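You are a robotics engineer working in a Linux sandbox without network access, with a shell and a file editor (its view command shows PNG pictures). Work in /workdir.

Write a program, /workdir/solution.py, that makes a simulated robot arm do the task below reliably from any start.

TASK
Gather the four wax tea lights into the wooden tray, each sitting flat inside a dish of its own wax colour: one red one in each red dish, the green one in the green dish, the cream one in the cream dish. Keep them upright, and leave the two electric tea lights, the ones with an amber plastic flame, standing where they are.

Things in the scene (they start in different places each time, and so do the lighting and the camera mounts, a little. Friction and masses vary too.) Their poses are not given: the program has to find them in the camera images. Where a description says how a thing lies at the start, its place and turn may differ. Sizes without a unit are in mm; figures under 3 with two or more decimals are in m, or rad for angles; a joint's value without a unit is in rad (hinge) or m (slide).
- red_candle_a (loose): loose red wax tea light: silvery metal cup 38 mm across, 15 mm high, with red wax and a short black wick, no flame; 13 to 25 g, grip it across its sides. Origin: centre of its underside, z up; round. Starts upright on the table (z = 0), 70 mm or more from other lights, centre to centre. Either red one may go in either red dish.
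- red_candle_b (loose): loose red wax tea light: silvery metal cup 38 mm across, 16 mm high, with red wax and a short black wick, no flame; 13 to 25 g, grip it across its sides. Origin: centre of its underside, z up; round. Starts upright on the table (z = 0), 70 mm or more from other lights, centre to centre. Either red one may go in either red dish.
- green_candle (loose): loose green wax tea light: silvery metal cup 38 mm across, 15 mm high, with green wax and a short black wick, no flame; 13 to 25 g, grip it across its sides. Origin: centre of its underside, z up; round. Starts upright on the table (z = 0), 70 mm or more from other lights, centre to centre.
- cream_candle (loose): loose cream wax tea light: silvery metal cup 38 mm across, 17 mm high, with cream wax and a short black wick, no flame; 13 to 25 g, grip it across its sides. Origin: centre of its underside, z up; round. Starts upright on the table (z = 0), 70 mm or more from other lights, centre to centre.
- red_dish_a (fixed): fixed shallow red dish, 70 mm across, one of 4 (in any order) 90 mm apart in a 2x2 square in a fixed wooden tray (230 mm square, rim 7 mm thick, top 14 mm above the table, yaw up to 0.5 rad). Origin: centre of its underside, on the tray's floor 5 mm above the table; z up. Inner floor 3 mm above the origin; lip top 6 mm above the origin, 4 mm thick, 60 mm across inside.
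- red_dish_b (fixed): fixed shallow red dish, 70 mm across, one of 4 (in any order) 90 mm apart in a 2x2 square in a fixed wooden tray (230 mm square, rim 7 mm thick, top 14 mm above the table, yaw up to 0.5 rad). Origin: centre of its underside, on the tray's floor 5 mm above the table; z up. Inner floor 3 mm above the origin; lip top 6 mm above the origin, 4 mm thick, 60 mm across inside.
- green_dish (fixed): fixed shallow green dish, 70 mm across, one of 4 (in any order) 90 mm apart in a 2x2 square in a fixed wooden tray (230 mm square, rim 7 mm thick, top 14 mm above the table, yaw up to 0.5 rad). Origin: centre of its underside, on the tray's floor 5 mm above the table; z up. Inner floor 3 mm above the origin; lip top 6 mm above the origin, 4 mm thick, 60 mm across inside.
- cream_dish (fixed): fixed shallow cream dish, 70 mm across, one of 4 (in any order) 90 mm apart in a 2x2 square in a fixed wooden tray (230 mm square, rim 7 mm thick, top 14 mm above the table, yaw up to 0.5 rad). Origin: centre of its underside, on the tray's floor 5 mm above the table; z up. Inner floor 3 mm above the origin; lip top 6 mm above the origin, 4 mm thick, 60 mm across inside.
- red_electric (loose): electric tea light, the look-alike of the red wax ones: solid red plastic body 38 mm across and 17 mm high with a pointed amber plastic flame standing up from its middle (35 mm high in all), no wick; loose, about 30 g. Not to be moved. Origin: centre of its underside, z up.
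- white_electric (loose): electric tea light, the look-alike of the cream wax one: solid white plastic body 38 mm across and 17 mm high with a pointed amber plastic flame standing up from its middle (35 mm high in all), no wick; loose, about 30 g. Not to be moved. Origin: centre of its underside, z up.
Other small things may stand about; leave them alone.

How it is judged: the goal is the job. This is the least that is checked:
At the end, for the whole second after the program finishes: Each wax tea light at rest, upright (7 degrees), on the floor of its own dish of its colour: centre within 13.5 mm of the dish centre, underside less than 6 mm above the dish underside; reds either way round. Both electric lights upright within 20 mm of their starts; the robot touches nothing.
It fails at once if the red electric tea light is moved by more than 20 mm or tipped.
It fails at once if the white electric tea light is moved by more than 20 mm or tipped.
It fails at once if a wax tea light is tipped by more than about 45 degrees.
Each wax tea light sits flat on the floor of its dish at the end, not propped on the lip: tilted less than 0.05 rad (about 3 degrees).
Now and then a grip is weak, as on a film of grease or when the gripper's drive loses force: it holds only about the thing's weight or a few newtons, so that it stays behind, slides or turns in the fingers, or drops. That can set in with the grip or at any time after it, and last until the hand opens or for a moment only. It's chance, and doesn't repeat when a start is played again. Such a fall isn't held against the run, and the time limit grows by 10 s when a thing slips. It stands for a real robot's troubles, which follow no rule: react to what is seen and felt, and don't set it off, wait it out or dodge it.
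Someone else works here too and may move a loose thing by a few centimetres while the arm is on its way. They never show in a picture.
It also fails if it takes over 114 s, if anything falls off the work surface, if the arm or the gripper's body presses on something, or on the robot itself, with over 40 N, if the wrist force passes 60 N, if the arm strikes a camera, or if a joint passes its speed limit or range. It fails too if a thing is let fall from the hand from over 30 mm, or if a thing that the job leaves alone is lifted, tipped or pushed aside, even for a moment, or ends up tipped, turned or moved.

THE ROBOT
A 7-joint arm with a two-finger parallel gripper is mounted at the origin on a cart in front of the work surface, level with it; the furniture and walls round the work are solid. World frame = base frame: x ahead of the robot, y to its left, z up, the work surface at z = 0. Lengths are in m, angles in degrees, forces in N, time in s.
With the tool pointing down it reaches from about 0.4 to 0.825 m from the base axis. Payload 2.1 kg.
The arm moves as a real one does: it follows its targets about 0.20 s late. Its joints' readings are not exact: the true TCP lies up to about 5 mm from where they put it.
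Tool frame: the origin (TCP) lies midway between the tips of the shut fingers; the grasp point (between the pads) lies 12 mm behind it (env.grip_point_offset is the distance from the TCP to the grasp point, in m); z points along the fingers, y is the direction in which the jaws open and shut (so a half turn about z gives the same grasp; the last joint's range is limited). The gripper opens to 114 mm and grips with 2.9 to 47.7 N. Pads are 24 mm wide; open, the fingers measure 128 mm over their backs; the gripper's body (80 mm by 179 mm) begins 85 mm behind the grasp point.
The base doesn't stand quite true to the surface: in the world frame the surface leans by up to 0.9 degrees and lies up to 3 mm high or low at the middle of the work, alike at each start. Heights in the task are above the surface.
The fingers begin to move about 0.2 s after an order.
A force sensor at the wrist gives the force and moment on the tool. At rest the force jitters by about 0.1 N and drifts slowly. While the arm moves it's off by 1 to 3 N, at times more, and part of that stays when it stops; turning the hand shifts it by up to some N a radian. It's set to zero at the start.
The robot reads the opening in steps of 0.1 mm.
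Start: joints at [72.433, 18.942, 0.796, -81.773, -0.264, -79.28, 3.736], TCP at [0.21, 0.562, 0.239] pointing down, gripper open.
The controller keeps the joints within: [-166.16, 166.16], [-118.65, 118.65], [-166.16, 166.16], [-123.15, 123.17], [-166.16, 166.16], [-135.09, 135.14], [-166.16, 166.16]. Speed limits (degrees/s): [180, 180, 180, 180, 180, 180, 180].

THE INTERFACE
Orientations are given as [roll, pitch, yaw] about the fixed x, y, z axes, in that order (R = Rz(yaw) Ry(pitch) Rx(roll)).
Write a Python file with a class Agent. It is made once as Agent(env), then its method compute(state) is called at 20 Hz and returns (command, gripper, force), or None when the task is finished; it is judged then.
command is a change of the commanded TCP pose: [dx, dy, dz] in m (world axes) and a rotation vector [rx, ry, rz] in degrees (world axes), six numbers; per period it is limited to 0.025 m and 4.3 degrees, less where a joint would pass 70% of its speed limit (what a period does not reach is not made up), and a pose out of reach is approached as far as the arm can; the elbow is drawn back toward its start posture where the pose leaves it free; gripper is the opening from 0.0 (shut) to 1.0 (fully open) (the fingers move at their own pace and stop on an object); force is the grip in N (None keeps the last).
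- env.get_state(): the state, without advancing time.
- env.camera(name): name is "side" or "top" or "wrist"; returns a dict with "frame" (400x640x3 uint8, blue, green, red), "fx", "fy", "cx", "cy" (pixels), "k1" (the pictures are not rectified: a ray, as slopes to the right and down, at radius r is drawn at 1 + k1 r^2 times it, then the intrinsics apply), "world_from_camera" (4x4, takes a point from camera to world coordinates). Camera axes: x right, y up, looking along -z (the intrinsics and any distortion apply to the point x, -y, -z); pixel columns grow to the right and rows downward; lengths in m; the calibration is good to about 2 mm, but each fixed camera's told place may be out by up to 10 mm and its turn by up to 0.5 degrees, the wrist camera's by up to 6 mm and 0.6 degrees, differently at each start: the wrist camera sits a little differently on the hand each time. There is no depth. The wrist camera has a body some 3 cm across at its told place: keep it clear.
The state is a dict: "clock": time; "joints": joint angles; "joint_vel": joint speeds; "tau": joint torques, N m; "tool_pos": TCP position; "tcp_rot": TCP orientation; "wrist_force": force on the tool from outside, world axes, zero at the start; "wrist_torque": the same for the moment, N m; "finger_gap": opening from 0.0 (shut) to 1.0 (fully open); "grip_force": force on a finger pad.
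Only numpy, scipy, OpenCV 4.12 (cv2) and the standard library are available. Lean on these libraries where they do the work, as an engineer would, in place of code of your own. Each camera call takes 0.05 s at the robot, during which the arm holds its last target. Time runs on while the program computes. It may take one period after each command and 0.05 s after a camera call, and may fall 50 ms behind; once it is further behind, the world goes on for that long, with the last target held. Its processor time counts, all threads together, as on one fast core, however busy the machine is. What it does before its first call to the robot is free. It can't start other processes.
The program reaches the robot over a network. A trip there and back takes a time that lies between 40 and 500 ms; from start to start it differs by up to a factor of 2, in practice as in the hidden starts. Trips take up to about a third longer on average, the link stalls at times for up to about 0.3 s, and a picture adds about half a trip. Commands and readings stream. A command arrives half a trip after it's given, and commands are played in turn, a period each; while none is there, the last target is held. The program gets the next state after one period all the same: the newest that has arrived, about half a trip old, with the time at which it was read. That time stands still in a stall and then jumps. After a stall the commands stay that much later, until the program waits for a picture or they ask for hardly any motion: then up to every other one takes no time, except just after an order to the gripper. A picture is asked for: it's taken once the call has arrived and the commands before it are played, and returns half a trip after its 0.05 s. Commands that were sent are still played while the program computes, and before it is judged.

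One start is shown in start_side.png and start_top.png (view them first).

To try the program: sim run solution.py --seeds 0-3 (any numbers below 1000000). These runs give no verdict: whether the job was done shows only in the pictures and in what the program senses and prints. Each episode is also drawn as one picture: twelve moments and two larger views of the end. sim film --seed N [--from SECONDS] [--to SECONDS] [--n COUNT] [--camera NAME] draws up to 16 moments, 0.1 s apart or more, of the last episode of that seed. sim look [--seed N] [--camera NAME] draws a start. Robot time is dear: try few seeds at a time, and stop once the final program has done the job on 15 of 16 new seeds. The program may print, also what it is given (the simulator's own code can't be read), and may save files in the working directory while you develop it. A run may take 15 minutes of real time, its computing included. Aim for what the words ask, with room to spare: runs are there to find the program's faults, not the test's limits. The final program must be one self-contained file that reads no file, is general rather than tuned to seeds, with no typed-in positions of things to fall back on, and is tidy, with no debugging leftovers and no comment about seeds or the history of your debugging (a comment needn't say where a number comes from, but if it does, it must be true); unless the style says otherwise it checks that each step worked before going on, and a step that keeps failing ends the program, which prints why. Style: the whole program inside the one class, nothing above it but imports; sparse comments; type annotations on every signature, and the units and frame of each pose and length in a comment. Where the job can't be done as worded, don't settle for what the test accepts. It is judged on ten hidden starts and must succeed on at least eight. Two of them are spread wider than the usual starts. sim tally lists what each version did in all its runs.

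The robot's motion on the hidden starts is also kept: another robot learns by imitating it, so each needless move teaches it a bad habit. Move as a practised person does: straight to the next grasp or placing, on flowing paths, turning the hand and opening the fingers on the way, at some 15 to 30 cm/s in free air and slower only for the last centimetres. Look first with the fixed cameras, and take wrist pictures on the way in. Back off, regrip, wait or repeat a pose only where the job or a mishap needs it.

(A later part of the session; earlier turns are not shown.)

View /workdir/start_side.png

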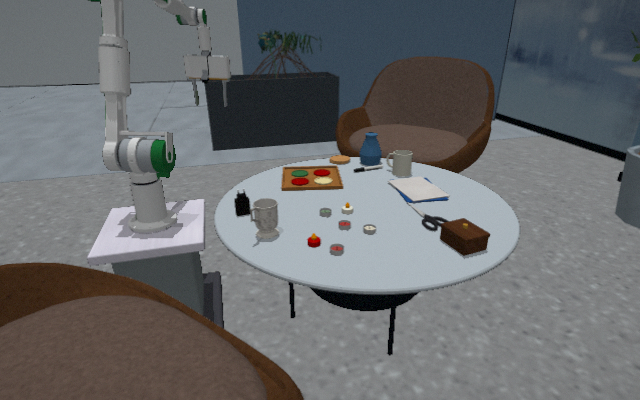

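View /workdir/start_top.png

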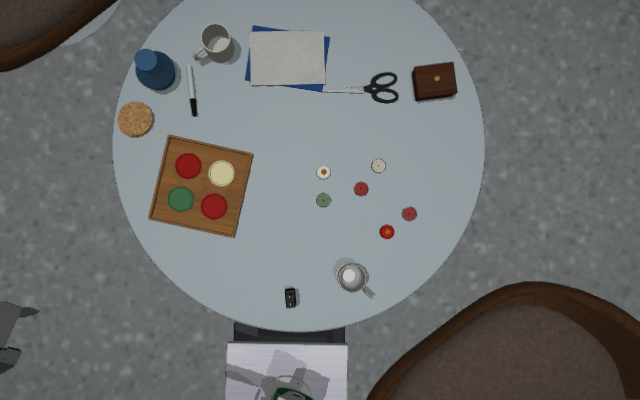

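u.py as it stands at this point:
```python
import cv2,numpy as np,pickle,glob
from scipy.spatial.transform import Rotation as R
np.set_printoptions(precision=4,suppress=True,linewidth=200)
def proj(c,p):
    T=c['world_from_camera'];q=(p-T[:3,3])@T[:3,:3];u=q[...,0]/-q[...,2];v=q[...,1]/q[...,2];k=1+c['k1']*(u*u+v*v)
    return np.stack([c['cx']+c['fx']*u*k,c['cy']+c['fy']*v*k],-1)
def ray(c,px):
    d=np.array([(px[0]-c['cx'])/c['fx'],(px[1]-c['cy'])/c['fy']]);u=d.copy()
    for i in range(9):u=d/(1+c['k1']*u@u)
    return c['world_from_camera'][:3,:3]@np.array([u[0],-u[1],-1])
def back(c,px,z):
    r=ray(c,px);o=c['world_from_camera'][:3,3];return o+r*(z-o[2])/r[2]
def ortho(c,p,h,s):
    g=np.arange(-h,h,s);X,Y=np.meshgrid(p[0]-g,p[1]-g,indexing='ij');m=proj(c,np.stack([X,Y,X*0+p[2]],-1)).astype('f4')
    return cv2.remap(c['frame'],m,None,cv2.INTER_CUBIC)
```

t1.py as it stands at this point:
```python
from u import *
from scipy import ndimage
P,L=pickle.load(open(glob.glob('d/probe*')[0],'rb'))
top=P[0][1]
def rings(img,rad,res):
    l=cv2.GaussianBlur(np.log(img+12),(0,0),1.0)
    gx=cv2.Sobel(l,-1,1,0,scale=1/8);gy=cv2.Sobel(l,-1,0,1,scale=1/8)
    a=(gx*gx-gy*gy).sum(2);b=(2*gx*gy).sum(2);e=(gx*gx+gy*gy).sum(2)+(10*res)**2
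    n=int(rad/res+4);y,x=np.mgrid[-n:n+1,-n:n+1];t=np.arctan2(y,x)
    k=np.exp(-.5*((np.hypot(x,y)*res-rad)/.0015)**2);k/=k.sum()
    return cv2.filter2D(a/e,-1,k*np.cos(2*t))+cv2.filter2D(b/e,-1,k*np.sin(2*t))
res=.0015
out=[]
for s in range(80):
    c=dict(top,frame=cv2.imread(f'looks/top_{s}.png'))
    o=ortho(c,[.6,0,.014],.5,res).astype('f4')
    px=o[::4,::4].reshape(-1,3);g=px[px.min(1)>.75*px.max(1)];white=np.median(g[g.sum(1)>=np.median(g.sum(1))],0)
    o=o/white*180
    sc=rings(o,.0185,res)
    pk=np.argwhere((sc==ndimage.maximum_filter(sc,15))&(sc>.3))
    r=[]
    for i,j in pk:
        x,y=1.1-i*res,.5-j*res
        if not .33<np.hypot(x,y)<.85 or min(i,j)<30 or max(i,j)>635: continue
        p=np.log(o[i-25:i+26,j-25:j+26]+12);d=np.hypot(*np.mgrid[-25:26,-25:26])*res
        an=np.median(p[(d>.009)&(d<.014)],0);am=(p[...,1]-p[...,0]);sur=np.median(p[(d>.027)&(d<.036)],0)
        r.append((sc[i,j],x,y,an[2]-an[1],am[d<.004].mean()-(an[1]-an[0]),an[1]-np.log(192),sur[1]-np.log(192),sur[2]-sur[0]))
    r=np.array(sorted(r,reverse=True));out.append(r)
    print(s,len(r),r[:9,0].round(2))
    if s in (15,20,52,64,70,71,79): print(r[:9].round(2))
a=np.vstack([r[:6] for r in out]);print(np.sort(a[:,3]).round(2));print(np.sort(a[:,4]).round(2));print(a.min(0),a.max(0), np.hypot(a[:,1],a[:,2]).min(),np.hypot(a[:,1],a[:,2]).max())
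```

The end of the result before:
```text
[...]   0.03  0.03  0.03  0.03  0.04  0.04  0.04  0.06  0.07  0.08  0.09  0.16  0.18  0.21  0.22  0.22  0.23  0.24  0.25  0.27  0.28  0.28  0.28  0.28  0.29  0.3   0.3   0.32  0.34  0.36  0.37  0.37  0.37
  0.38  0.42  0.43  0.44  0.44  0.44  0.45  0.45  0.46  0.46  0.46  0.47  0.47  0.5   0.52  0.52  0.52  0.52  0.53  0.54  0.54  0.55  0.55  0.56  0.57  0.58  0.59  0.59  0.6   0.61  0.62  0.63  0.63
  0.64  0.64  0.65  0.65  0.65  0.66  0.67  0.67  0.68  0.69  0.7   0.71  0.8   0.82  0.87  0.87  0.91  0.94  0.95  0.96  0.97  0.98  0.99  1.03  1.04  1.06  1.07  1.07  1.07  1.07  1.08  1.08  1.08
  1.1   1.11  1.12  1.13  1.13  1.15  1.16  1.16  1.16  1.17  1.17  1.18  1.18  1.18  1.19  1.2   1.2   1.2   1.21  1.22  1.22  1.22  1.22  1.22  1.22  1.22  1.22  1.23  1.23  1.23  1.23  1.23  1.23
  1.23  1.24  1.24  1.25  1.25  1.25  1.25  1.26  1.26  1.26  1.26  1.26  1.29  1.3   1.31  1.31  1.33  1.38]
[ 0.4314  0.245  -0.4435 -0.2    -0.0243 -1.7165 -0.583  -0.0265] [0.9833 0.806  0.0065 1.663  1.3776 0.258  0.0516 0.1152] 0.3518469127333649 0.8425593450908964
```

```bash
cd /workdir; cat > t2.py <<'E'
from u import *
from scipy import ndimage
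exec(open('t1.py').read().split('res=.0015')[0])
res=.0015
out=[];tiles=[]
for s in range(80):
    c=dict(top,frame=cv2.imread(f'looks/top_{s}.png'))
    o=ortho(c,[.6,0,.014],.6,res).astype('f4')
    px=o[::4,::4].reshape(-1,3);g=px[px.min(1)>.75*px.max(1)];white=np.median(g[g.sum(1)>=np.percentile(g.sum(1),70)],0)
    o=o/white*180
    sc=rings(o,.0185,res);l=np.log((o+12)/192)
    am=l[...,1]-l[...,0]; fl=cv2.GaussianBlur(am,(0,0),1.3)-cv2.GaussianBlur(am,(0,0),6)
    sc=sc+np.clip(2*fl,0,.25)
    pk=np.argwhere((sc==ndimage.maximum_filter(sc,25))&(sc>.5))
    for i,j in pk:
        x,y=1.2-i*res,.6-j*res
        if not .3<np.hypot(x,y)<.9 or min(i,j)<35 or max(i,j)>760: continue
        p=l[i-32:i+33,j-32:j+33];d=np.hypot(*np.mgrid[-32:33,-32:33])*res
        an=np.median(p[(d>.009)&(d<.014)],0);am=(p[...,1]-p[...,0]);S=p[(d>.027)&(d<.046)];sur=np.median(S,0)
        out.append((s,sc[i,j],x,y,an[2]-an[1],np.percentile(am[d<.006],85)-(an[1]-an[0]),an[1],an[1]-p[d<.005,1].min(),sur[1],sur[2]-sur[0],np.percentile(S[:,1],75),an[1]-an[0]))
        tiles.append(o[i-32:i+33,j-32:j+33])
a=np.array(out);np.set_printoptions(precision=2,threshold=99999)
red=a[:,4]>.25;gr=a[:,4]<-.045;fl=a[:,5]>.1;tab=abs(a[:,9])<.15
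print('s sc x y red flame lum wick surlum surchroma sur75 yellow')
for n,m in dict(rw=red&~fl,re=red&fl,g=gr,cw=~red&~gr&~fl,we=~red&~gr&fl).items():
    m=m&tab;b=a[m];cnt=np.bincount(b[:,0].astype(int),minlength=80);want=2 if n=='rw' else 1
    print(n,np.where(cnt!=want)[0]);ok=cnt[b[:,0].astype(int)]==want
    print(b[ok].min(0));print(b[ok].max(0));print(b[~ok])
E
python3 t2.py
```

```text
s sc x y red flame lum wick surlum surchroma sur75 yellow
rw [ 4 10 11 45]
[ 0.    0.9   0.37 -0.47  0.37 -0.   -1.14  0.01 -0.09 -0.03 -0.07 -0.02]
[79.    1.02  0.72 -0.02  0.97  0.04 -0.46  0.47  0.03  0.03  0.04  0.1 ]
[[ 4.    0.53  0.72  0.38  0.28  0.03 -0.44  0.17 -0.03 -0.01 -0.01  0.35]
 [ 4.    0.99  0.62 -0.01  0.81  0.01 -0.93  0.27  0.01  0.    0.01  0.08]
 [ 4.    0.96  0.49 -0.26  0.93  0.02 -1.05  0.14  0.    0.    0.01  0.05]
 [10.    0.51  0.73  0.39  0.25  0.01 -0.32  0.09 -0.15  0.08 -0.07  0.35]
 [10.    0.96  0.69 -0.19  0.8   0.01 -0.95  0.13 -0.02 -0.01 -0.02  0.04]
 [10.    0.97  0.66 -0.03  0.66  0.01 -0.79  0.19 -0.02 -0.01 -0.01  0.05]
 [11.    0.96  0.52 -0.13  0.95  0.01 -1.05  0.33  0.01  0.    0.01  0.07]
 [11.    0.52  0.45  0.02  0.35  0.02 -0.54  0.11  0.01  0.    0.01  0.48]
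 [11.    0.99  0.38 -0.3   0.82  0.03 -0.91  0.1   0.    0.    0.    0.06]
 [45.    0.98  0.66 -0.17  0.91  0.02 -1.02  0.32 -0.01 -0.    0.    0.06]
 [45.    0.5   0.54 -0.03  0.37  0.03 -0.5   0.32  0.    0.    0.01  0.43]
 [45.    0.54  0.48  0.15  0.26  0.04 -0.53  0.27 -0.01 -0.    0.    0.42]
 [45.    0.97  0.43 -0.08  0.81  0.03 -0.92  0.3   0.01  0.    0.01  0.06]]
re []
[ 0.    1.18  0.41 -0.44  0.65  0.27 -1.72 -0.84 -0.03 -0.02 -0.03 -0.  ]
[79.    1.23  0.74  0.01  1.65  1.36 -0.66  0.51  0.03  0.01  0.03  0.18]
[]
g [11 20 45]
[ 0.    0.73  0.37 -0.46 -0.19 -0.01 -0.38 -0.09 -0.04 -0.02 -0.03  0.08]
[79.    0.93  0.69 -0.03 -0.05  0.13 -0.21  0.69  0.03  0.01  0.03  0.25]
[]
cw [ 0  1  2  3  4  5  6  7  8  9 10 11 12 13 14 15 16 17 18 19 20 21 22 23 24 25 26 27 28 29 30 31 32 33 34 35 36 37 38 39 40 41 42 43 45 46 47 48 49 50 51 52 53 54 55 56 57 58 59 60 61 62 63 64 65 66
 67 68 69 70 71 72 73 74 75 76 77 78 79]
[44.    0.78  0.65 -0.2   0.07  0.01 -0.06  0.25 -0.09 -0.   -0.08  0.11]
[44.    0.78  0.65 -0.2   0.07  0.01 -0.06  0.25 -0.09 -0.   -0.08  0.11]
[[ 0.    0.56  0.81 -0.29 -0.01 -0.01 -0.6  -0.55 -0.05 -0.   -0.04  0.  ]
 [ 0.    0.86  0.5  -0.41  0.07  0.    0.03  0.26 -0.04 -0.   -0.04  0.11]
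 [ 1.    0.54  0.84 -0.26 -0.    0.01 -0.93 -0.89 -0.02 -0.01 -0.01 -0.01]
 [ 1.    0.82  0.68 -0.02  0.07  0.    0.04  0.29  0.01 -0.01  0.01  0.11]
 [ 1.    0.69  0.36 -0.14  0.02 -0.    0.21  0.   -0.45  0.06 -0.04  0.06]
 [ 1.    0.51  0.12  0.41  0.02  0.01 -0.27 -0.03 -0.39  0.05 -0.37  0.02]
 [ 2.    0.55  0.83 -0.26  0.    0.   -0.6  -0.56 -0.04 -0.01 -0.03 -0.01]
 [ 2.    0.64  0.47 -0.13  0.07  0.    0.07  0.41 -0.01 -0.01 -0.01  0.11]
 [ 3.    0.55  0.83 -0.27 -0.01  0.   -0.74 -0.67 -0.08 -0.01 -0.06 -0.01]
 [ 3.    0.8   0.63 -0.22  0.07  0.   -0.02  0.3  -0.03 -0.01 -0.02  0.1 ]
 [ 3.    0.76  0.36 -0.16  0.04  0.    0.21  0.   -0.27  0.07  0.01  0.02]
 [ 4.    0.55  0.85 -0.25 -0.02  0.01 -0.92 -0.91 -0.02 -0.   -0.01 -0.01]
 [ 4.    0.56  0.8  -0.26 -0.01  0.01 -0.95 -0.91 -0.01 -0.01 -0.01 -0.01]
 [ 4.    0.79  0.61 -0.2   0.01  0.03 -0.01  0.4   0.    0.    0.01  0.03]
 [ 4.    0.63  0.33 -0.15 -0.    0.01 -0.01  0.   -0.13  0.02 -0.06 -0.01]
 [ 4.    0.58  0.07  0.41 -0.01  0.   -0.4  -0.01 -0.54 -0.01 -0.52 -0.01]
 [ 5.    0.53  0.86 -0.26  0.   -0.   -1.03 -1.02 -0.02  0.02 -0.01  0.02]
 [ 5.    0.55  0.81 -0.26  0.   -0.01 -0.83 -0.8  -0.01  0.01 -0.01  0.02]
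 [ 5.    0.73  0.54 -0.17  0.01  0.04 -0.01  0.35  0.01  0.    0.01  0.06]
 [ 5.    0.78  0.35 -0.15  0.    0.    0.    0.   -0.42  0.03 -0.08  0.  ]
 [ 6.    0.55  0.82 -0.27 -0.02  0.03 -0.73 -0.63 -0.01 -0.   -0.01 -0.02]
 [ 6.    0.71  0.56 -0.22  0.01  0.01 -0.01  0.26  0.01  0.    0.01  0.03]
 [ 6.    0.62  0.35 -0.15 -0.01  0.    0.    0.   -0.21 -0.01  0.    0.  ]
 [ 6.    0.5   0.13  0.42 -0.02  0.   -0.39 -0.02 -0.52 -0.01 -0.5  -0.01]
 [ 7.    0.53  0.84 -0.25  0.02  0.01 -0.91 -0.72 -0.05 -0.   -0.03 -0.  ]
 [ 7.    0.5   0.84 -0.23  0.    0.01 -0.06  0.27 -0.05 -0.   -0.03 -0.  ]
 [ 7.    0.84  0.65 -0.02  0.05  0.03  0.01  0.37  0.01  0.    0.02  0.09]
 [ 7.    0.55  0.31  0.02  0.03  0.01 -1.15  0.62  0.01 -0.01  0.01  0.02]
 [ 7.    0.51  0.11  0.43  0.02  0.   -0.37 -0.01 -0.5   0.03 -0.47  0.01]
 [ 8.    0.53  0.86 -0.25  0.01  0.01 -0.79 -0.72 -0.03  0.05 -0.02  0.03]
 [ 8.    0.54  0.81 -0.26  0.02  0.03 -1.06 -1.05 -0.02  0.05 -0.01  0.01]
 [ 8.    0.83  0.47 -0.33  0.01  0.05 -0.02  0.3   0.    0.01  0.    0.08]
 [ 9.    0.55  0.81 -0.29  0.01  0.03 -1.07 -0.91 -0.02 -0.01 -0.01 -0.02]
 [ 9.    0.8   0.49 -0.22  0.05  0.03 -0.02  0.17  0.01 -0.01  0.01  0.08]
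 [10.    0.54  0.82 -0.24  0.01  0.02 -0.79 -0.69 -0.05 -0.   -0.04 -0.02]
 [10.    0.51  0.78  0.41  0.25 -0.   -0.39  0.04 -0.12  0.03 -0.09  0.35]
 [10.    0.68  0.51 -0.1   0.06  0.01  0.03  0.53  0.02 -0.01  0.02  0.1 ]
 [11.    0.59  0.86  0.19 -0.    0.01 -0.01  0.   -0.01 -0.   -0.01 -0.  ]
 [11.    0.81  0.45 -0.4   0.08  0.01  0.05  0.2  -0.01 -0.   -0.01  0.11]
 [11.    0.77  0.32 -0.15  0.06  0.   -0.18  0.   -0.04  0.04  0.01  0.06]
 [11.    0.51  0.09  0.42  0.02  0.   -0.24 -0.03 -0.36  0.05 -0.34  0.02]
 [12.    0.56  0.85 -0.27 -0.    0.01 -0.76 -0.56 -0.05 -0.01 -0.05 -0.01]
 [12.    0.55  0.81 -0.27  0.01  0.01 -1.16 -1.08 -0.04 -0.01 -0.03 -0.01]
 [12.    0.76  0.66 -0.07  0.06  0.02 -0.03  0.34  0.   -0.01  0.01  0.09]
 [12.    0.67  0.34 -0.14  0.05  0.    0.03  0.   -0.36  0.07 -0.04  0.02]
 [13.    0.51  0.84 -0.28 -0.01  0.   -0.6  -0.54 -0.06 -0.01 -0.05 -0.  ]
 [13.    0.74  0.41 -0.18  0.07  0.    0.01  0.14  0.03 -0.01  0.03  0.1 ]
 [13.    0.5   0.32 -0.01  0.02  0.01 -0.77  0.09  0.01 -0.01  0.02  0.  ]
 [14.    0.53  0.85 -0.26  0.    0.02 -0.88 -0.81 -0.07  0.   -0.07 -0.02]
 [14.    0.54  0.81 -0.27 -0.    0.02 -0.9  -0.84 -0.06 -0.   -0.05 -0.01]
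 [14.    0.77  0.69 -0.05  0.07  0.01  0.04  0.45 -0.04  0.   -0.04  0.11]
 [14.    0.6   0.07  0.4   0.03 -0.   -0.31 -0.01 -0.44  0.06 -0.42  0.02]
 [15.    0.53  0.82 -0.28 -0.01  0.01 -0.71 -0.7  -0.02 -0.   -0.01 -0.01]
 [15.    0.73  0.67 -0.22  0.01  0.01 -0.    0.31  0.01  0.    0.01  0.02]
 [15.    0.66  0.35 -0.16  0.01  0.   -0.01  0.   -0.3  -0.03 -0.1   0.  ]
 [16.    0.54  0.82 -0.28  0.01  0.01 -0.87 -0.7  -0.01 -0.   -0.01 -0.  ]
 [16.    0.85  0.55 -0.33  0.04  0.04 -0.01  0.2   0.01  0.    0.01  0.07]
 [16.    0.5   0.12  0.4   0.01 -0.01 -0.38 -0.01 -0.5   0.02 -0.49  0.01]
 [17.    0.51  0.84 -0.27  0.    0.01 -0.81 -0.75 -0.03 -0.01 -0.02 -0.02]
 [17.    0.78  0.72 -0.11  0.04  0.    0.03  0.32  0.02 -0.01  0.02  0.1 ]
 [18.    0.54  0.81 -0.28 -0.    0.01 -0.87 -0.81 -0.06 -0.01 -0.05 -0.01]
 [18.    0.75  0.64 -0.11  0.07  0.    0.04  0.57 -0.02 -0.01 -0.01  0.11]
 [19.    0.53  0.86 -0.25  0.    0.   -0.2  -0.13 -0.08 -0.01 -0.07 -0.02]
 [19.    0.55  0.82 -0.26 -0.    0.01 -0.67 -0.6  -0.07 -0.01 -0.05 -0.02]
 [19.    0.78  0.63 -0.32  0.07  0.01  0.01  0.28 -0.03 -0.01 -0.02  0.1 ]
 [19.    0.71  0.35 -0.16  0.02  0.    0.11  0.   -0.39  0.05  0.   -0.01]
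 [20.    0.52  0.87 -0.23 -0.01 -0.   -0.11  0.11 -0.2   0.   -0.03  0.01]
 [20.    0.57  0.82 -0.23 -0.   -0.01 -0.1  -0.08 -0.02  0.   -0.01  0.01]
 [20.    0.78  0.68 -0.04  0.07  0.01  0.03  0.33  0.01  0.    0.01  0.11]
 [20.    0.5   0.11  0.42  0.03 -0.   -0.25 -0.01 -0.37  0.06 -0.36  0.02]
 [21.    0.53  0.84 -0.26  0.    0.01 -0.79 -0.63 -0.03 -0.   -0.03 -0.01]
 [21.    0.51  0.79 -0.26  0.01  0.01 -0.7  -0.62 -0.02  0.   -0.01 -0.01]
 [21.    0.74  0.41 -0.2   0.05  0.    0.04  0.4   0.01 -0.    0.01  0.11]
 [22.    0.53  0.84 -0.27 -0.01  0.   -0.56 -0.51 -0.02 -0.01 -0.02  0.01]
 [22.    0.54  0.79 -0.28 -0.01  0.   -0.83 -0.81 -0.01 -0.01 -0.01  0.01]
 [22.    0.78  0.53 -0.11  0.01  0.05 -0.01  0.4   0.01  0.01  0.01  0.05]
 [22.    0.69  0.33 -0.15  0.    0.    0.    0.01 -0.29  0.06 -0.09  0.  ]
 [23.    0.51  0.88  0.1   0.04  0.01  0.07  0.44 -0.04  0.01 -0.02  0.09]
 [23.    0.52  0.86 -0.26  0.01  0.01 -0.85 -0.73 -0.04 -0.   -0.04 -0.01]
 [23.    0.52  0.81 -0.26  0.01  0.01 -0.71 -0.57 -0.03 -0.   -0.02 -0.01]
 [23.    0.7   0.5  -0.1   0.08  0.01  0.02  0.48  0.01 -0.01  0.01  0.11]
 [23.    0.56  0.31  0.02 -0.01  0.03 -1.53  0.36  0.01 -0.01  0.01 -0.  ]
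 [23.    0.51  0.13  0.44  0.03  0.02 -0.27 -0.02 -0.4   0.05 -0.37  0.01]
 [24.    0.53  0.83 -0.29 -0.02  0.02 -1.03 -0.73 -0.01 -0.01 -0.01 -0.03]
 [24.    0.81  0.36 -0.34  0.01 -0.   -0.01  0.33 -0.01  0.    0.    0.01]
 [24.    0.63  0.35 -0.17  0.    0.01  0.    0.01 -0.32 -0.06 -0.15 -0.01]
 [25.    0.51  0.81 -0.25 -0.   -0.   -0.33 -0.19 -0.1  -0.01 -0.01  0.01]
 [25.    0.77  0.5  -0.19  0.07  0.01 -0.01  0.18  0.01 -0.    0.01  0.09]
 [25.    0.52  0.43  0.34  0.23  0.01 -0.65  0.08 -0.31  0.08 -0.14  0.32]
 [26.    0.53  0.85 -0.26  0.01  0.01 -0.8  -0.73 -0.07 -0.01 -0.07 -0.01]
 [26.    0.8   0.58 -0.4   0.07  0.01  0.02  0.31 -0.03 -0.01 -0.03  0.1 ]
 [27.    0.55  0.82 -0.26  0.01 -0.   -0.75 -0.64 -0.02 -0.01 -0.02  0.  ]
 [27.    0.85  0.72 -0.01  0.06  0.01  0.04  0.53 -0.01 -0.01  0.    0.11]
 [27.    0.59  0.3   0.02  0.03  0.02 -1.37  0.02 -0.01 -0.   -0.01  0.01]
 [28.    0.5   0.82 -0.24  0.    0.01 -0.46 -0.45 -0.01 -0.01  0.   -0.01]
 [28.    0.81  0.5  -0.26  0.07  0.01  0.02  0.31 -0.01 -0.    0.    0.11]
 [28.    0.51  0.09  0.42  0.04  0.   -0.34 -0.01 -0.47  0.08 -0.45  0.04]
 [29.    0.54  0.84 -0.27  0.01  0.01 -0.77 -0.72 -0.05 -0.01 -0.04 -0.01]
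 [29.    0.54  0.8  -0.27  0.02  0.02 -0.96 -0.87 -0.04 -0.   -0.03 -0.02]
 [29.    0.8   0.6  -0.14  0.07  0.    0.05  0.27 -0.01 -0.01  0.    0.11]
 [29.    0.51  0.1   0.4   0.02 -0.   -0.28 -0.01 -0.41  0.05 -0.39  0.02]
 [30.    0.51  0.82 -0.28  0.02  0.01 -1.08 -0.68 -0.15 -0.   -0.01 -0.01]
 [30.    0.79  0.47 -0.3   0.07  0.01  0.06  0.26  0.02 -0.    0.02  0.11]
 [31.    0.54  0.86 -0.26  0.    0.02 -0.69 -0.61 -0.01 -0.    0.   -0.01]
 [31.    0.54  0.81 -0.26  0.    0.   -0.82 -0.82  0.    0.    0.01  0.  ]
 [31.    0.79  0.51 -0.15  0.04  0.02 -0.02  0.5   0.    0.    0.    0.1 ]
 [31.    0.74  0.34 -0.14  0.02  0.    0.   -0.02 -0.56  0.   -0.31 -0.  ]
 [31.    0.51  0.11  0.42  0.   -0.   -0.37  0.   -0.5   0.03 -0.48  0.02]
 [32.    0.55  0.85 -0.26 -0.02  0.02 -0.72 -0.7  -0.01 -0.01 -0.01 -0.02]
 [32.    0.59  0.81 -0.26 -0.04  0.03 -1.01 -1.01 -0.01 -0.01  0.   -0.03]
 [32.    0.63  0.44 -0.2   0.    0.    0.    0.34  0.01 -0.01  0.01  0.01]
 [32.    0.5   0.1   0.42 -0.02  0.01 -0.4  -0.01 -0.53 -0.01 -0.51 -0.01]
 [33.    0.66  0.86  0.19 -0.01  0.06 -0.14 -0.1  -0.14 -0.05 -0.01 -0.06]
 [33.    0.56  0.84 -0.28  0.    0.04 -1.01 -0.82 -0.11 -0.03 -0.02 -0.05]
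 [33.    0.59  0.79 -0.28  0.    0.06 -1.07 -0.93 -0.04 -0.02 -0.01 -0.06]
 [33.    0.73  0.65 -0.13  0.07  0.02 -0.01  0.33  0.    0.    0.01  0.01]
 [34.    0.53  0.84 -0.26  0.    0.   -0.74 -0.71 -0.03 -0.   -0.02 -0.  ]
 [34.    0.82  0.64 -0.37  0.03  0.01  0.    0.18  0.01  0.    0.01  0.09]
 [35.    0.54  0.86 -0.27  0.01  0.01 -0.58 -0.52 -0.06 -0.   -0.06 -0.01]
 [35.    0.53  0.81 -0.27  0.   -0.   -0.56 -0.51 -0.05 -0.   -0.04 -0.  ]
 [35.    0.72  0.55 -0.16  0.04  0.01  0.04  0.34 -0.01 -0.01 -0.01  0.09]
 [36.    0.51  0.85 -0.27  0.    0.01 -0.26 -0.12 -0.04 -0.01 -0.03 -0.01]
 [36.    0.53  0.8  -0.28  0.01  0.01 -0.68 -0.66 -0.03 -0.   -0.02 -0.01]
 [36.    0.89  0.58 -0.39  0.02  0.03 -0.01  0.33 -0.01 -0.   -0.01  0.07]
 [37.    0.55  0.84 -0.28 -0.01  0.   -0.57 -0.53 -0.05 -0.02 -0.04 -0.  ]
 [37.    0.53  0.8  -0.28 -0.01  0.   -1.   -0.96 -0.03 -0.01 -0.03 -0.  ]
 [37.    0.77  0.65 -0.1   0.04  0.03  0.    0.48  0.   -0.01  0.01  0.08]
 [37.    0.5   0.11  0.41  0.01 -0.   -0.38 -0.02 -0.5   0.04 -0.48  0.01]
 [38.    0.51  0.85 -0.28  0.    0.01 -0.84 -0.78 -0.05 -0.   -0.04 -0.01]
 [38.    0.52  0.8  -0.28  0.    0.01 -0.63 -0.59 -0.03 -0.   -0.03 -0.01]
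 [38.    0.72  0.43 -0.24  0.04  0.04 -0.01  0.48  0.01 -0.01  0.01  0.06]
 [38.    0.52  0.09  0.4   0.01  0.   -0.38  0.   -0.5   0.02 -0.48  0.01]
 [39.    0.55  0.83 -0.28 -0.    0.   -0.56 -0.52 -0.04 -0.01 -0.03  0.  ]
 [39.    0.81  0.5  -0.22  0.03  0.03  0.02  0.26  0.01 -0.01  0.01  0.08]
 [39.    0.74  0.37 -0.17  0.02  0.    0.03  0.   -0.37 -0.01 -0.08 -0.  ]
 [39.    0.56  0.31 -0.02  0.02  0.02 -1.04  0.8   0.03  0.    0.03  0.01]
 [40.    0.53  0.81 -0.3   0.    0.01 -0.67 -0.62 -0.06  0.   -0.05 -0.01]
 [40.    0.82  0.46 -0.32  0.06  0.01  0.    0.39 -0.02 -0.   -0.02  0.11]
 [41.    0.54  0.84 -0.27  0.01  0.01 -0.59 -0.27 -0.06  0.   -0.05 -0.01]
 [41.    0.52  0.79 -0.27  0.    0.02 -0.7  -0.66 -0.05  0.   -0.03 -0.01]
 [41.    0.78  0.53 -0.16  0.07  0.    0.01  0.45  0.01  0.    0.01  0.11]
 [41.    0.76  0.32 -0.15  0.03  0.    0.25  0.   -0.11  0.07  0.01  0.04]
 [42.    0.53  0.84 -0.27 -0.    0.01 -0.81 -0.54 -0.01 -0.01 -0.01 -0.  ]
 [42.    0.53  0.79 -0.27 -0.    0.02 -0.51 -0.43 -0.01 -0.01  0.   -0.01]
 [42.    0.82  0.59 -0.26  0.04  0.02 -0.01  0.35  0.01 -0.    0.02  0.06]
 [43.    0.56  0.83 -0.27  0.    0.   -0.72 -0.66 -0.05  0.01 -0.04  0.01]
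 [43.    0.77  0.72 -0.1   0.01  0.02  0.01  0.56 -0.01  0.01 -0.01  0.1 ]
 [43.    0.51  0.31 -0.01  0.03  0.01 -0.89  1.05  0.03 -0.01  0.03  0.01]
 [45.    0.59  0.86  0.19 -0.01  0.   -0.01  0.01 -0.19  0.   -0.01  0.01]
 [45.    0.5   0.8  -0.26 -0.    0.   -0.83 -0.68 -0.02 -0.   -0.01  0.  ]
 [45.    0.81  0.67 -0.24  0.07  0.01  0.05  0.31 -0.01 -0.   -0.01  0.11]
 [45.    0.51  0.09  0.41  0.02  0.   -0.24 -0.02 -0.36  0.05 -0.34  0.02]
 [46.    0.55  0.84 -0.28  0.    0.01 -0.89 -0.84 -0.02 -0.01 -0.02  0.  ]
 [46.    0.8   0.55 -0.18  0.03  0.05  0.    0.2   0.02  0.    0.02  0.07]
 [46.    0.51  0.32 -0.01  0.03  0.02 -1.01  1.53  0.01 -0.01  0.02  0.01]
 [46.    0.51  0.11  0.4   0.    0.   -0.37  0.   -0.51  0.01 -0.48  0.  ]
 [47.    0.54  0.83 -0.28  0.01  0.01 -0.63 -0.57 -0.05  0.   -0.04 -0.01]
 [47.    0.82  0.59 -0.26  0.07  0.01  0.02  0.39 -0.02 -0.   -0.01  0.11]
 [47.    0.51  0.1   0.38  0.02  0.   -0.32 -0.02 -0.45  0.07 -0.43  0.04]
 [48.    0.55  0.85 -0.26  0.02  0.03 -0.97 -0.65 -0.02  0.   -0.01 -0.02]
 [48.    0.53  0.8  -0.27  0.01  0.02 -1.02 -0.72 -0.01  0.   -0.01 -0.01]
 [48.    0.78  0.46 -0.37  0.05  0.01  0.03  0.24 -0.02 -0.01 -0.02  0.11]
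 [48.    0.69  0.32 -0.16  0.05 -0.03 -0.02  0.09 -0.42  0.01 -0.22  0.05]
 [49.    0.55  0.85 -0.29  0.    0.02 -0.59 -0.4  -0.05 -0.01 -0.04 -0.01]
 [49.    0.52  0.8  -0.29 -0.    0.01 -0.87 -0.82 -0.04  0.   -0.02 -0.  ]
 [49.    0.85  0.54 -0.35  0.06  0.    0.04  0.29 -0.01 -0.   -0.01  0.11]
 [50.    0.53  0.85 -0.28  0.    0.01 -0.56 -0.46 -0.04 -0.01 -0.03 -0.  ]
 [50.    0.55  0.8  -0.28  0.02  0.02 -1.   -0.97 -0.03 -0.   -0.03 -0.02]
 [50.    0.67  0.44 -0.11  0.07  0.    0.07  0.38 -0.01 -0.    0.    0.11]
 [51.    0.53  0.82 -0.24 -0.01  0.   -0.1  -0.06 -0.03  0.   -0.01  0.02]
 [51.    0.54  0.82 -0.26  0.01  0.02 -0.81 -0.74 -0.03  0.   -0.02 -0.  ]
 [51.    0.7   0.48 -0.08  0.01  0.04 -0.01  0.27  0.01  0.    0.01  0.06]
 [51.    0.73  0.36 -0.14  0.01  0.01 -0.01  0.   -0.42  0.01 -0.24 -0.01]
 [51.    0.53  0.13  0.44 -0.01  0.   -0.39 -0.03 -0.52 -0.01 -0.5  -0.01]
 [52.    0.52  0.86 -0.24  0.    0.   -0.29  0.36 -0.07  0.   -0.02  0.  ]
 [52.    0.55  0.81 -0.25  0.    0.   -0.09  0.01 -0.05  0.   -0.01  0.  ]
 [52.    0.7   0.56 -0.11  0.07  0.01  0.03  0.36  0.01  0.    0.01  0.11]
 [52.    0.72  0.34 -0.15  0.06 -0.   -0.21  0.01 -0.12  0.07 -0.05  0.06]
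 [52.    0.5   0.1   0.41  0.03 -0.   -0.24 -0.03 -0.36  0.06 -0.34  0.02]
 [53.    0.54  0.82 -0.3   0.01  0.02 -0.98 -0.83 -0.03 -0.   -0.02 -0.02]
 [53.    0.72  0.51 -0.23  0.07  0.    0.04  0.34  0.01  0.    0.01  0.11]
 [54.    0.53  0.85 -0.26 -0.01  0.01 -0.65 -0.5  -0.04 -0.02 -0.03 -0.01]
 [54.    0.52  0.81 -0.26 -0.01 -0.   -0.48 -0.46 -0.02 -0.02 -0.01 -0.  ]
 [54.    0.75  0.5  -0.17  0.03  0.03 -0.01  0.34  0.02  0.    0.02  0.06]
 [54.    0.68  0.34 -0.15  0.02  0.    0.01  0.   -0.21  0.05 -0.08  0.01]
 [54.    0.5   0.11  0.42  0.02  0.01 -0.39 -0.02 -0.51  0.01 -0.48 -0.01]
 [55.    0.84  0.55 -0.21  0.05  0.    0.01  0.26  0.01 -0.01  0.01  0.11]
 [55.    0.76  0.35 -0.14  0.02  0.01  0.06  0.   -0.28  0.07 -0.01  0.  ]
 [55.    0.53  0.09  0.43  0.01  0.   -0.34 -0.03 -0.47  0.02 -0.45  0.01]
 [56.    0.52  0.86 -0.25  0.01 -0.   -0.87 -0.51  0.01 -0.    0.01 -0.  ]
 [56.    0.83  0.65 -0.17  0.07  0.    0.06  0.27  0.01 -0.01  0.01  0.11]
 [56.    0.51  0.1   0.41  0.02 -0.   -0.25 -0.01 -0.37  0.06 -0.35  0.02]
 [57.    0.53  0.84 -0.29 -0.   -0.   -0.67 -0.62 -0.05 -0.01 -0.05 -0.01]
 [57.    0.55  0.8  -0.29  0.02  0.02 -0.99 -0.95 -0.04 -0.02 -0.03 -0.02]
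 [57.    0.84  0.63 -0.22  0.06  0.02  0.02  0.48 -0.02 -0.01 -0.01  0.09]
 [58.    0.51  0.82 -0.25 -0.    0.   -0.58 -0.54 -0.04 -0.   -0.03 -0.  ]
 [58.    0.81  0.58 -0.19  0.06 -0.    0.06  0.22  0.01  0.    0.01  0.11]
 [59.    0.54  0.85 -0.24 -0.    0.   -0.6  -0.55 -0.05 -0.02 -0.04 -0.01]
 [59.    0.54  0.8  -0.25 -0.    0.01 -0.96 -0.9  -0.04 -0.02 -0.03 -0.02]
 [59.    0.79  0.43 -0.24  0.04  0.04 -0.01  0.29  0.   -0.02  0.    0.06]
 [59.    0.52  0.08  0.42  0.02  0.01 -0.41  0.05 -0.53  0.03 -0.5   0.  ]
 [60.    0.83  0.48 -0.27  0.06  0.    0.06  0.26  0.    0.01  0.01  0.11]
 [60.    0.56  0.3  -0.01  0.02  0.02 -1.15  0.15 -0.01  0.01  0.   -0.  ]
 [61.    0.56  0.83 -0.28 -0.01 -0.   -0.6  -0.55 -0.05 -0.03 -0.04 -0.02]
 [61.    0.79  0.58 -0.22  0.05  0.02 -0.02  0.53 -0.01 -0.02  0.    0.08]
 [62.    0.54  0.85 -0.27 -0.02  0.03 -0.84 -0.78 -0.01 -0.02 -0.01 -0.03]
 [62.    0.55  0.8  -0.27 -0.01  0.02 -0.72 -0.71 -0.01 -0.02  0.   -0.02]
 [62.    0.66  0.49 -0.17  0.02  0.04  0.    0.31  0.01  0.    0.01  0.03]
 [62.    0.68  0.33 -0.16  0.02 -0.01 -0.01  0.   -0.37 -0.02 -0.32  0.01]
 [62.    0.53  0.1   0.41  0.    0.01 -0.4   0.   -0.52  0.   -0.5  -0.01]
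 [63.    0.52  0.85 -0.28 -0.    0.   -0.26 -0.24 -0.02 -0.   -0.01 -0.  ]
 [63.    0.53  0.8  -0.28  0.01  0.   -0.73 -0.55  0.   -0.01  0.01 -0.  ]
 [63.    0.82  0.7  -0.1   0.06  0.01  0.03  0.23  0.   -0.01  0.01  0.1 ]
 [64.    0.56  0.84 -0.29 -0.01  0.01 -0.45 -0.43 -0.01  0.01 -0.01 -0.01]
 [64.    0.52  0.79 -0.29 -0.03  0.04 -1.1  -1.02 -0.01 -0.    0.   -0.03]
 [64.    0.78  0.49 -0.38  0.   -0.   -0.01  0.18  0.    0.    0.01  0.03]
 [64.    0.5   0.1   0.39 -0.01  0.01 -0.41 -0.03 -0.52 -0.01 -0.5  -0.01]
 [65.    0.53  0.86 -0.26  0.01  0.01 -1.01 -0.63 -0.13 -0.01 -0.04 -0.01]
 [65.    0.55  0.81 -0.26  0.01  0.01 -0.96 -0.73 -0.07 -0.01 -0.02 -0.02]
 [65.    0.74  0.52 -0.12  0.07  0.01  0.06  0.25  0.   -0.01  0.01  0.11]
 [65.    0.64  0.34 -0.15  0.05  0.01 -0.28  0.01 -0.5   0.02 -0.1   0.06]
 [66.    0.54  0.86 -0.27  0.01  0.01 -0.61 -0.55 -0.06 -0.01 -0.06 -0.01]
 [66.    0.53  0.81 -0.27  0.    0.01 -0.49 -0.44 -0.06 -0.   -0.05 -0.01]
 [66.    0.72  0.69 -0.12  0.03  0.02  0.02  0.17 -0.02 -0.01 -0.02  0.09]
 [67.    0.52  0.81 -0.29  0.01  0.01 -0.93 -0.78 -0.04 -0.   -0.02 -0.01]
 [67.    0.82  0.55 -0.11  0.04  0.01  0.05  0.49  0.    0.    0.01  0.12]
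 [68.    0.86  0.6  -0.32  0.07  0.01  0.03  0.35 -0.01 -0.01 -0.01  0.09]
 [68.    0.75  0.32 -0.14  0.05  0.01 -0.34  0.   -0.12  0.06 -0.04  0.04]
 [69.    0.51  0.85 -0.25  0.01  0.01 -0.84 -0.59 -0.06 -0.01 -0.05 -0.02]
 [69.    0.54  0.81 -0.26 -0.01 -0.01 -0.73 -0.69 -0.05 -0.01 -0.04  0.  ]
 [69.    0.81  0.54 -0.3   0.07  0.    0.03  0.39 -0.01 -0.01 -0.01  0.1 ]
 [70.    0.53  0.86 -0.25 -0.    0.   -0.64 -0.56 -0.03 -0.   -0.03 -0.01]
 [70.    0.53  0.81 -0.25  0.02  0.01 -0.6  -0.58 -0.03 -0.   -0.02 -0.01]
 [70.    0.72  0.49 -0.04  0.06 -0.   -0.19  0.35 -0.25  0.   -0.21  0.1 ]
 [70.    0.5   0.12  0.45  0.03  0.   -0.25 -0.02 -0.37  0.07 -0.35  0.02]
 [71.    0.52  0.82 -0.28 -0.    0.01 -0.84 -0.64 -0.02 -0.01 -0.02 -0.01]
 [71.    0.81  0.65 -0.31  0.06  0.    0.04  0.36  0.   -0.01  0.    0.09]
 [72.    0.54  0.86 -0.25 -0.    0.   -0.81 -0.74 -0.06  0.   -0.05  0.  ]
 [72.    0.56  0.82 -0.26  0.    0.   -0.74 -0.69 -0.05  0.   -0.04 -0.  ]
 [72.    0.76  0.6  -0.14  0.07  0.01  0.05  0.32 -0.01  0.01  0.    0.1 ]
 [72.    0.51  0.12  0.43  0.02  0.   -0.28  0.   -0.4   0.05 -0.39  0.02]
 [73.    0.53  0.85 -0.25  0.02  0.01 -1.15 -0.9  -0.04  0.   -0.03 -0.01]
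 [73.    0.53  0.8  -0.25  0.02  0.01 -1.11 -0.98 -0.03 -0.   -0.02 -0.01]
 [73.    0.84  0.68 -0.05  0.07  0.01  0.04  0.33  0.02  0.    0.02  0.11]
 [73.    0.53  0.1   0.44  0.03  0.01 -0.28 -0.01 -0.41  0.06 -0.39  0.02]
 [74.    0.53  0.82 -0.26  0.    0.01 -0.05  0.01 -0.03 -0.   -0.02 -0.01]
 [74.    0.81  0.64 -0.11  0.07  0.    0.06  0.4  -0.01 -0.01  0.    0.11]
 [74.    0.51  0.1   0.41  0.03 -0.   -0.25 -0.03 -0.37  0.05 -0.35  0.02]
 [75.    0.52  0.84 -0.25 -0.    0.   -0.64 -0.46 -0.04 -0.01 -0.03 -0.  ]
 [75.    0.53  0.79 -0.26 -0.    0.01 -1.09 -1.01 -0.03 -0.01 -0.01 -0.01]
 [75.    0.81  0.66 -0.21  0.06  0.   -0.02  0.3   0.01 -0.01  0.02  0.11]
 [75.    0.5   0.09  0.43  0.02  0.   -0.36 -0.01 -0.48  0.04 -0.46  0.01]
 [76.    0.5   0.83 -0.28 -0.01 -0.   -0.54 -0.24 -0.05 -0.01 -0.02  0.  ]
 [76.    0.83  0.58 -0.2   0.07  0.01  0.    0.21  0.    0.    0.    0.11]
 [76.    0.69  0.36 -0.16  0.06  0.   -0.08  0.   -0.07  0.07  0.    0.06]
 [77.    0.55  0.83 -0.26  0.01  0.01 -0.84 -0.77 -0.03 -0.   -0.03 -0.01]
 [77.    0.77  0.65 -0.22  0.07  0.    0.01  0.18 -0.01 -0.    0.    0.11]
 [78.    0.56  0.85 -0.27 -0.02  0.04 -0.76 -0.54 -0.04 -0.04 -0.03 -0.05]
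 [78.    0.59  0.8  -0.27 -0.01  0.05 -0.78 -0.72 -0.03 -0.03 -0.02 -0.06]
 [78.    0.77  0.55 -0.28  0.09  0.01 -0.03  0.42  0.01 -0.01  0.01  0.01]
 [78.    0.71  0.33 -0.14  0.1   0.    0.    0.01 -0.26  0.01  0.    0.01]
 [78.    0.51  0.1   0.42  0.07  0.01 -0.4  -0.03 -0.52  0.07 -0.5  -0.01]
 [79.    0.52  0.84 -0.26  0.    0.   -0.25 -0.2  -0.05 -0.   -0.05 -0.  ]
 [79.    0.54  0.79 -0.26 -0.    0.01 -0.66 -0.61 -0.05  0.   -0.04  0.01]
 [79.    0.72  0.64 -0.09  0.06  0.    0.05  0.28 -0.01  0.01 -0.01  0.09]
 [79.    0.63  0.32 -0.14  0.02  0.01  0.14  0.01 -0.25  0.01 -0.05 -0.  ]]
we [11 20 45]
[ 0.    0.74  0.39 -0.42 -0.    0.22 -0.08  0.54 -0.04 -0.03 -0.04 -0.  ]
[79.    1.08  0.72 -0.06  0.1   1.61  0.19  1.12  0.04  0.01  0.04  0.11]
[[11.    0.99  0.58 -0.18  0.05  1.35  0.18  1.    0.    0.01  0.    0.09]
 [11.    0.84  0.5  -0.34 -0.03  0.12 -0.39  0.04 -0.01  0.   -0.01  0.1 ]
 [20.    0.82  0.69 -0.15 -0.01  0.22 -0.5   0.39  0.    0.    0.01  0.01]
 [20.    0.95  0.53 -0.26  0.05  0.62  0.17  0.88  0.01  0.01  0.01  0.08]
 [45.    1.    0.53 -0.24  0.05  1.26  0.16  0.94  0.   -0.01  0.    0.09]
 [45.    0.88  0.45 -0.35 -0.03  0.12 -0.37  0.03 -0.01 -0.   -0.01  0.1 ]]
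```

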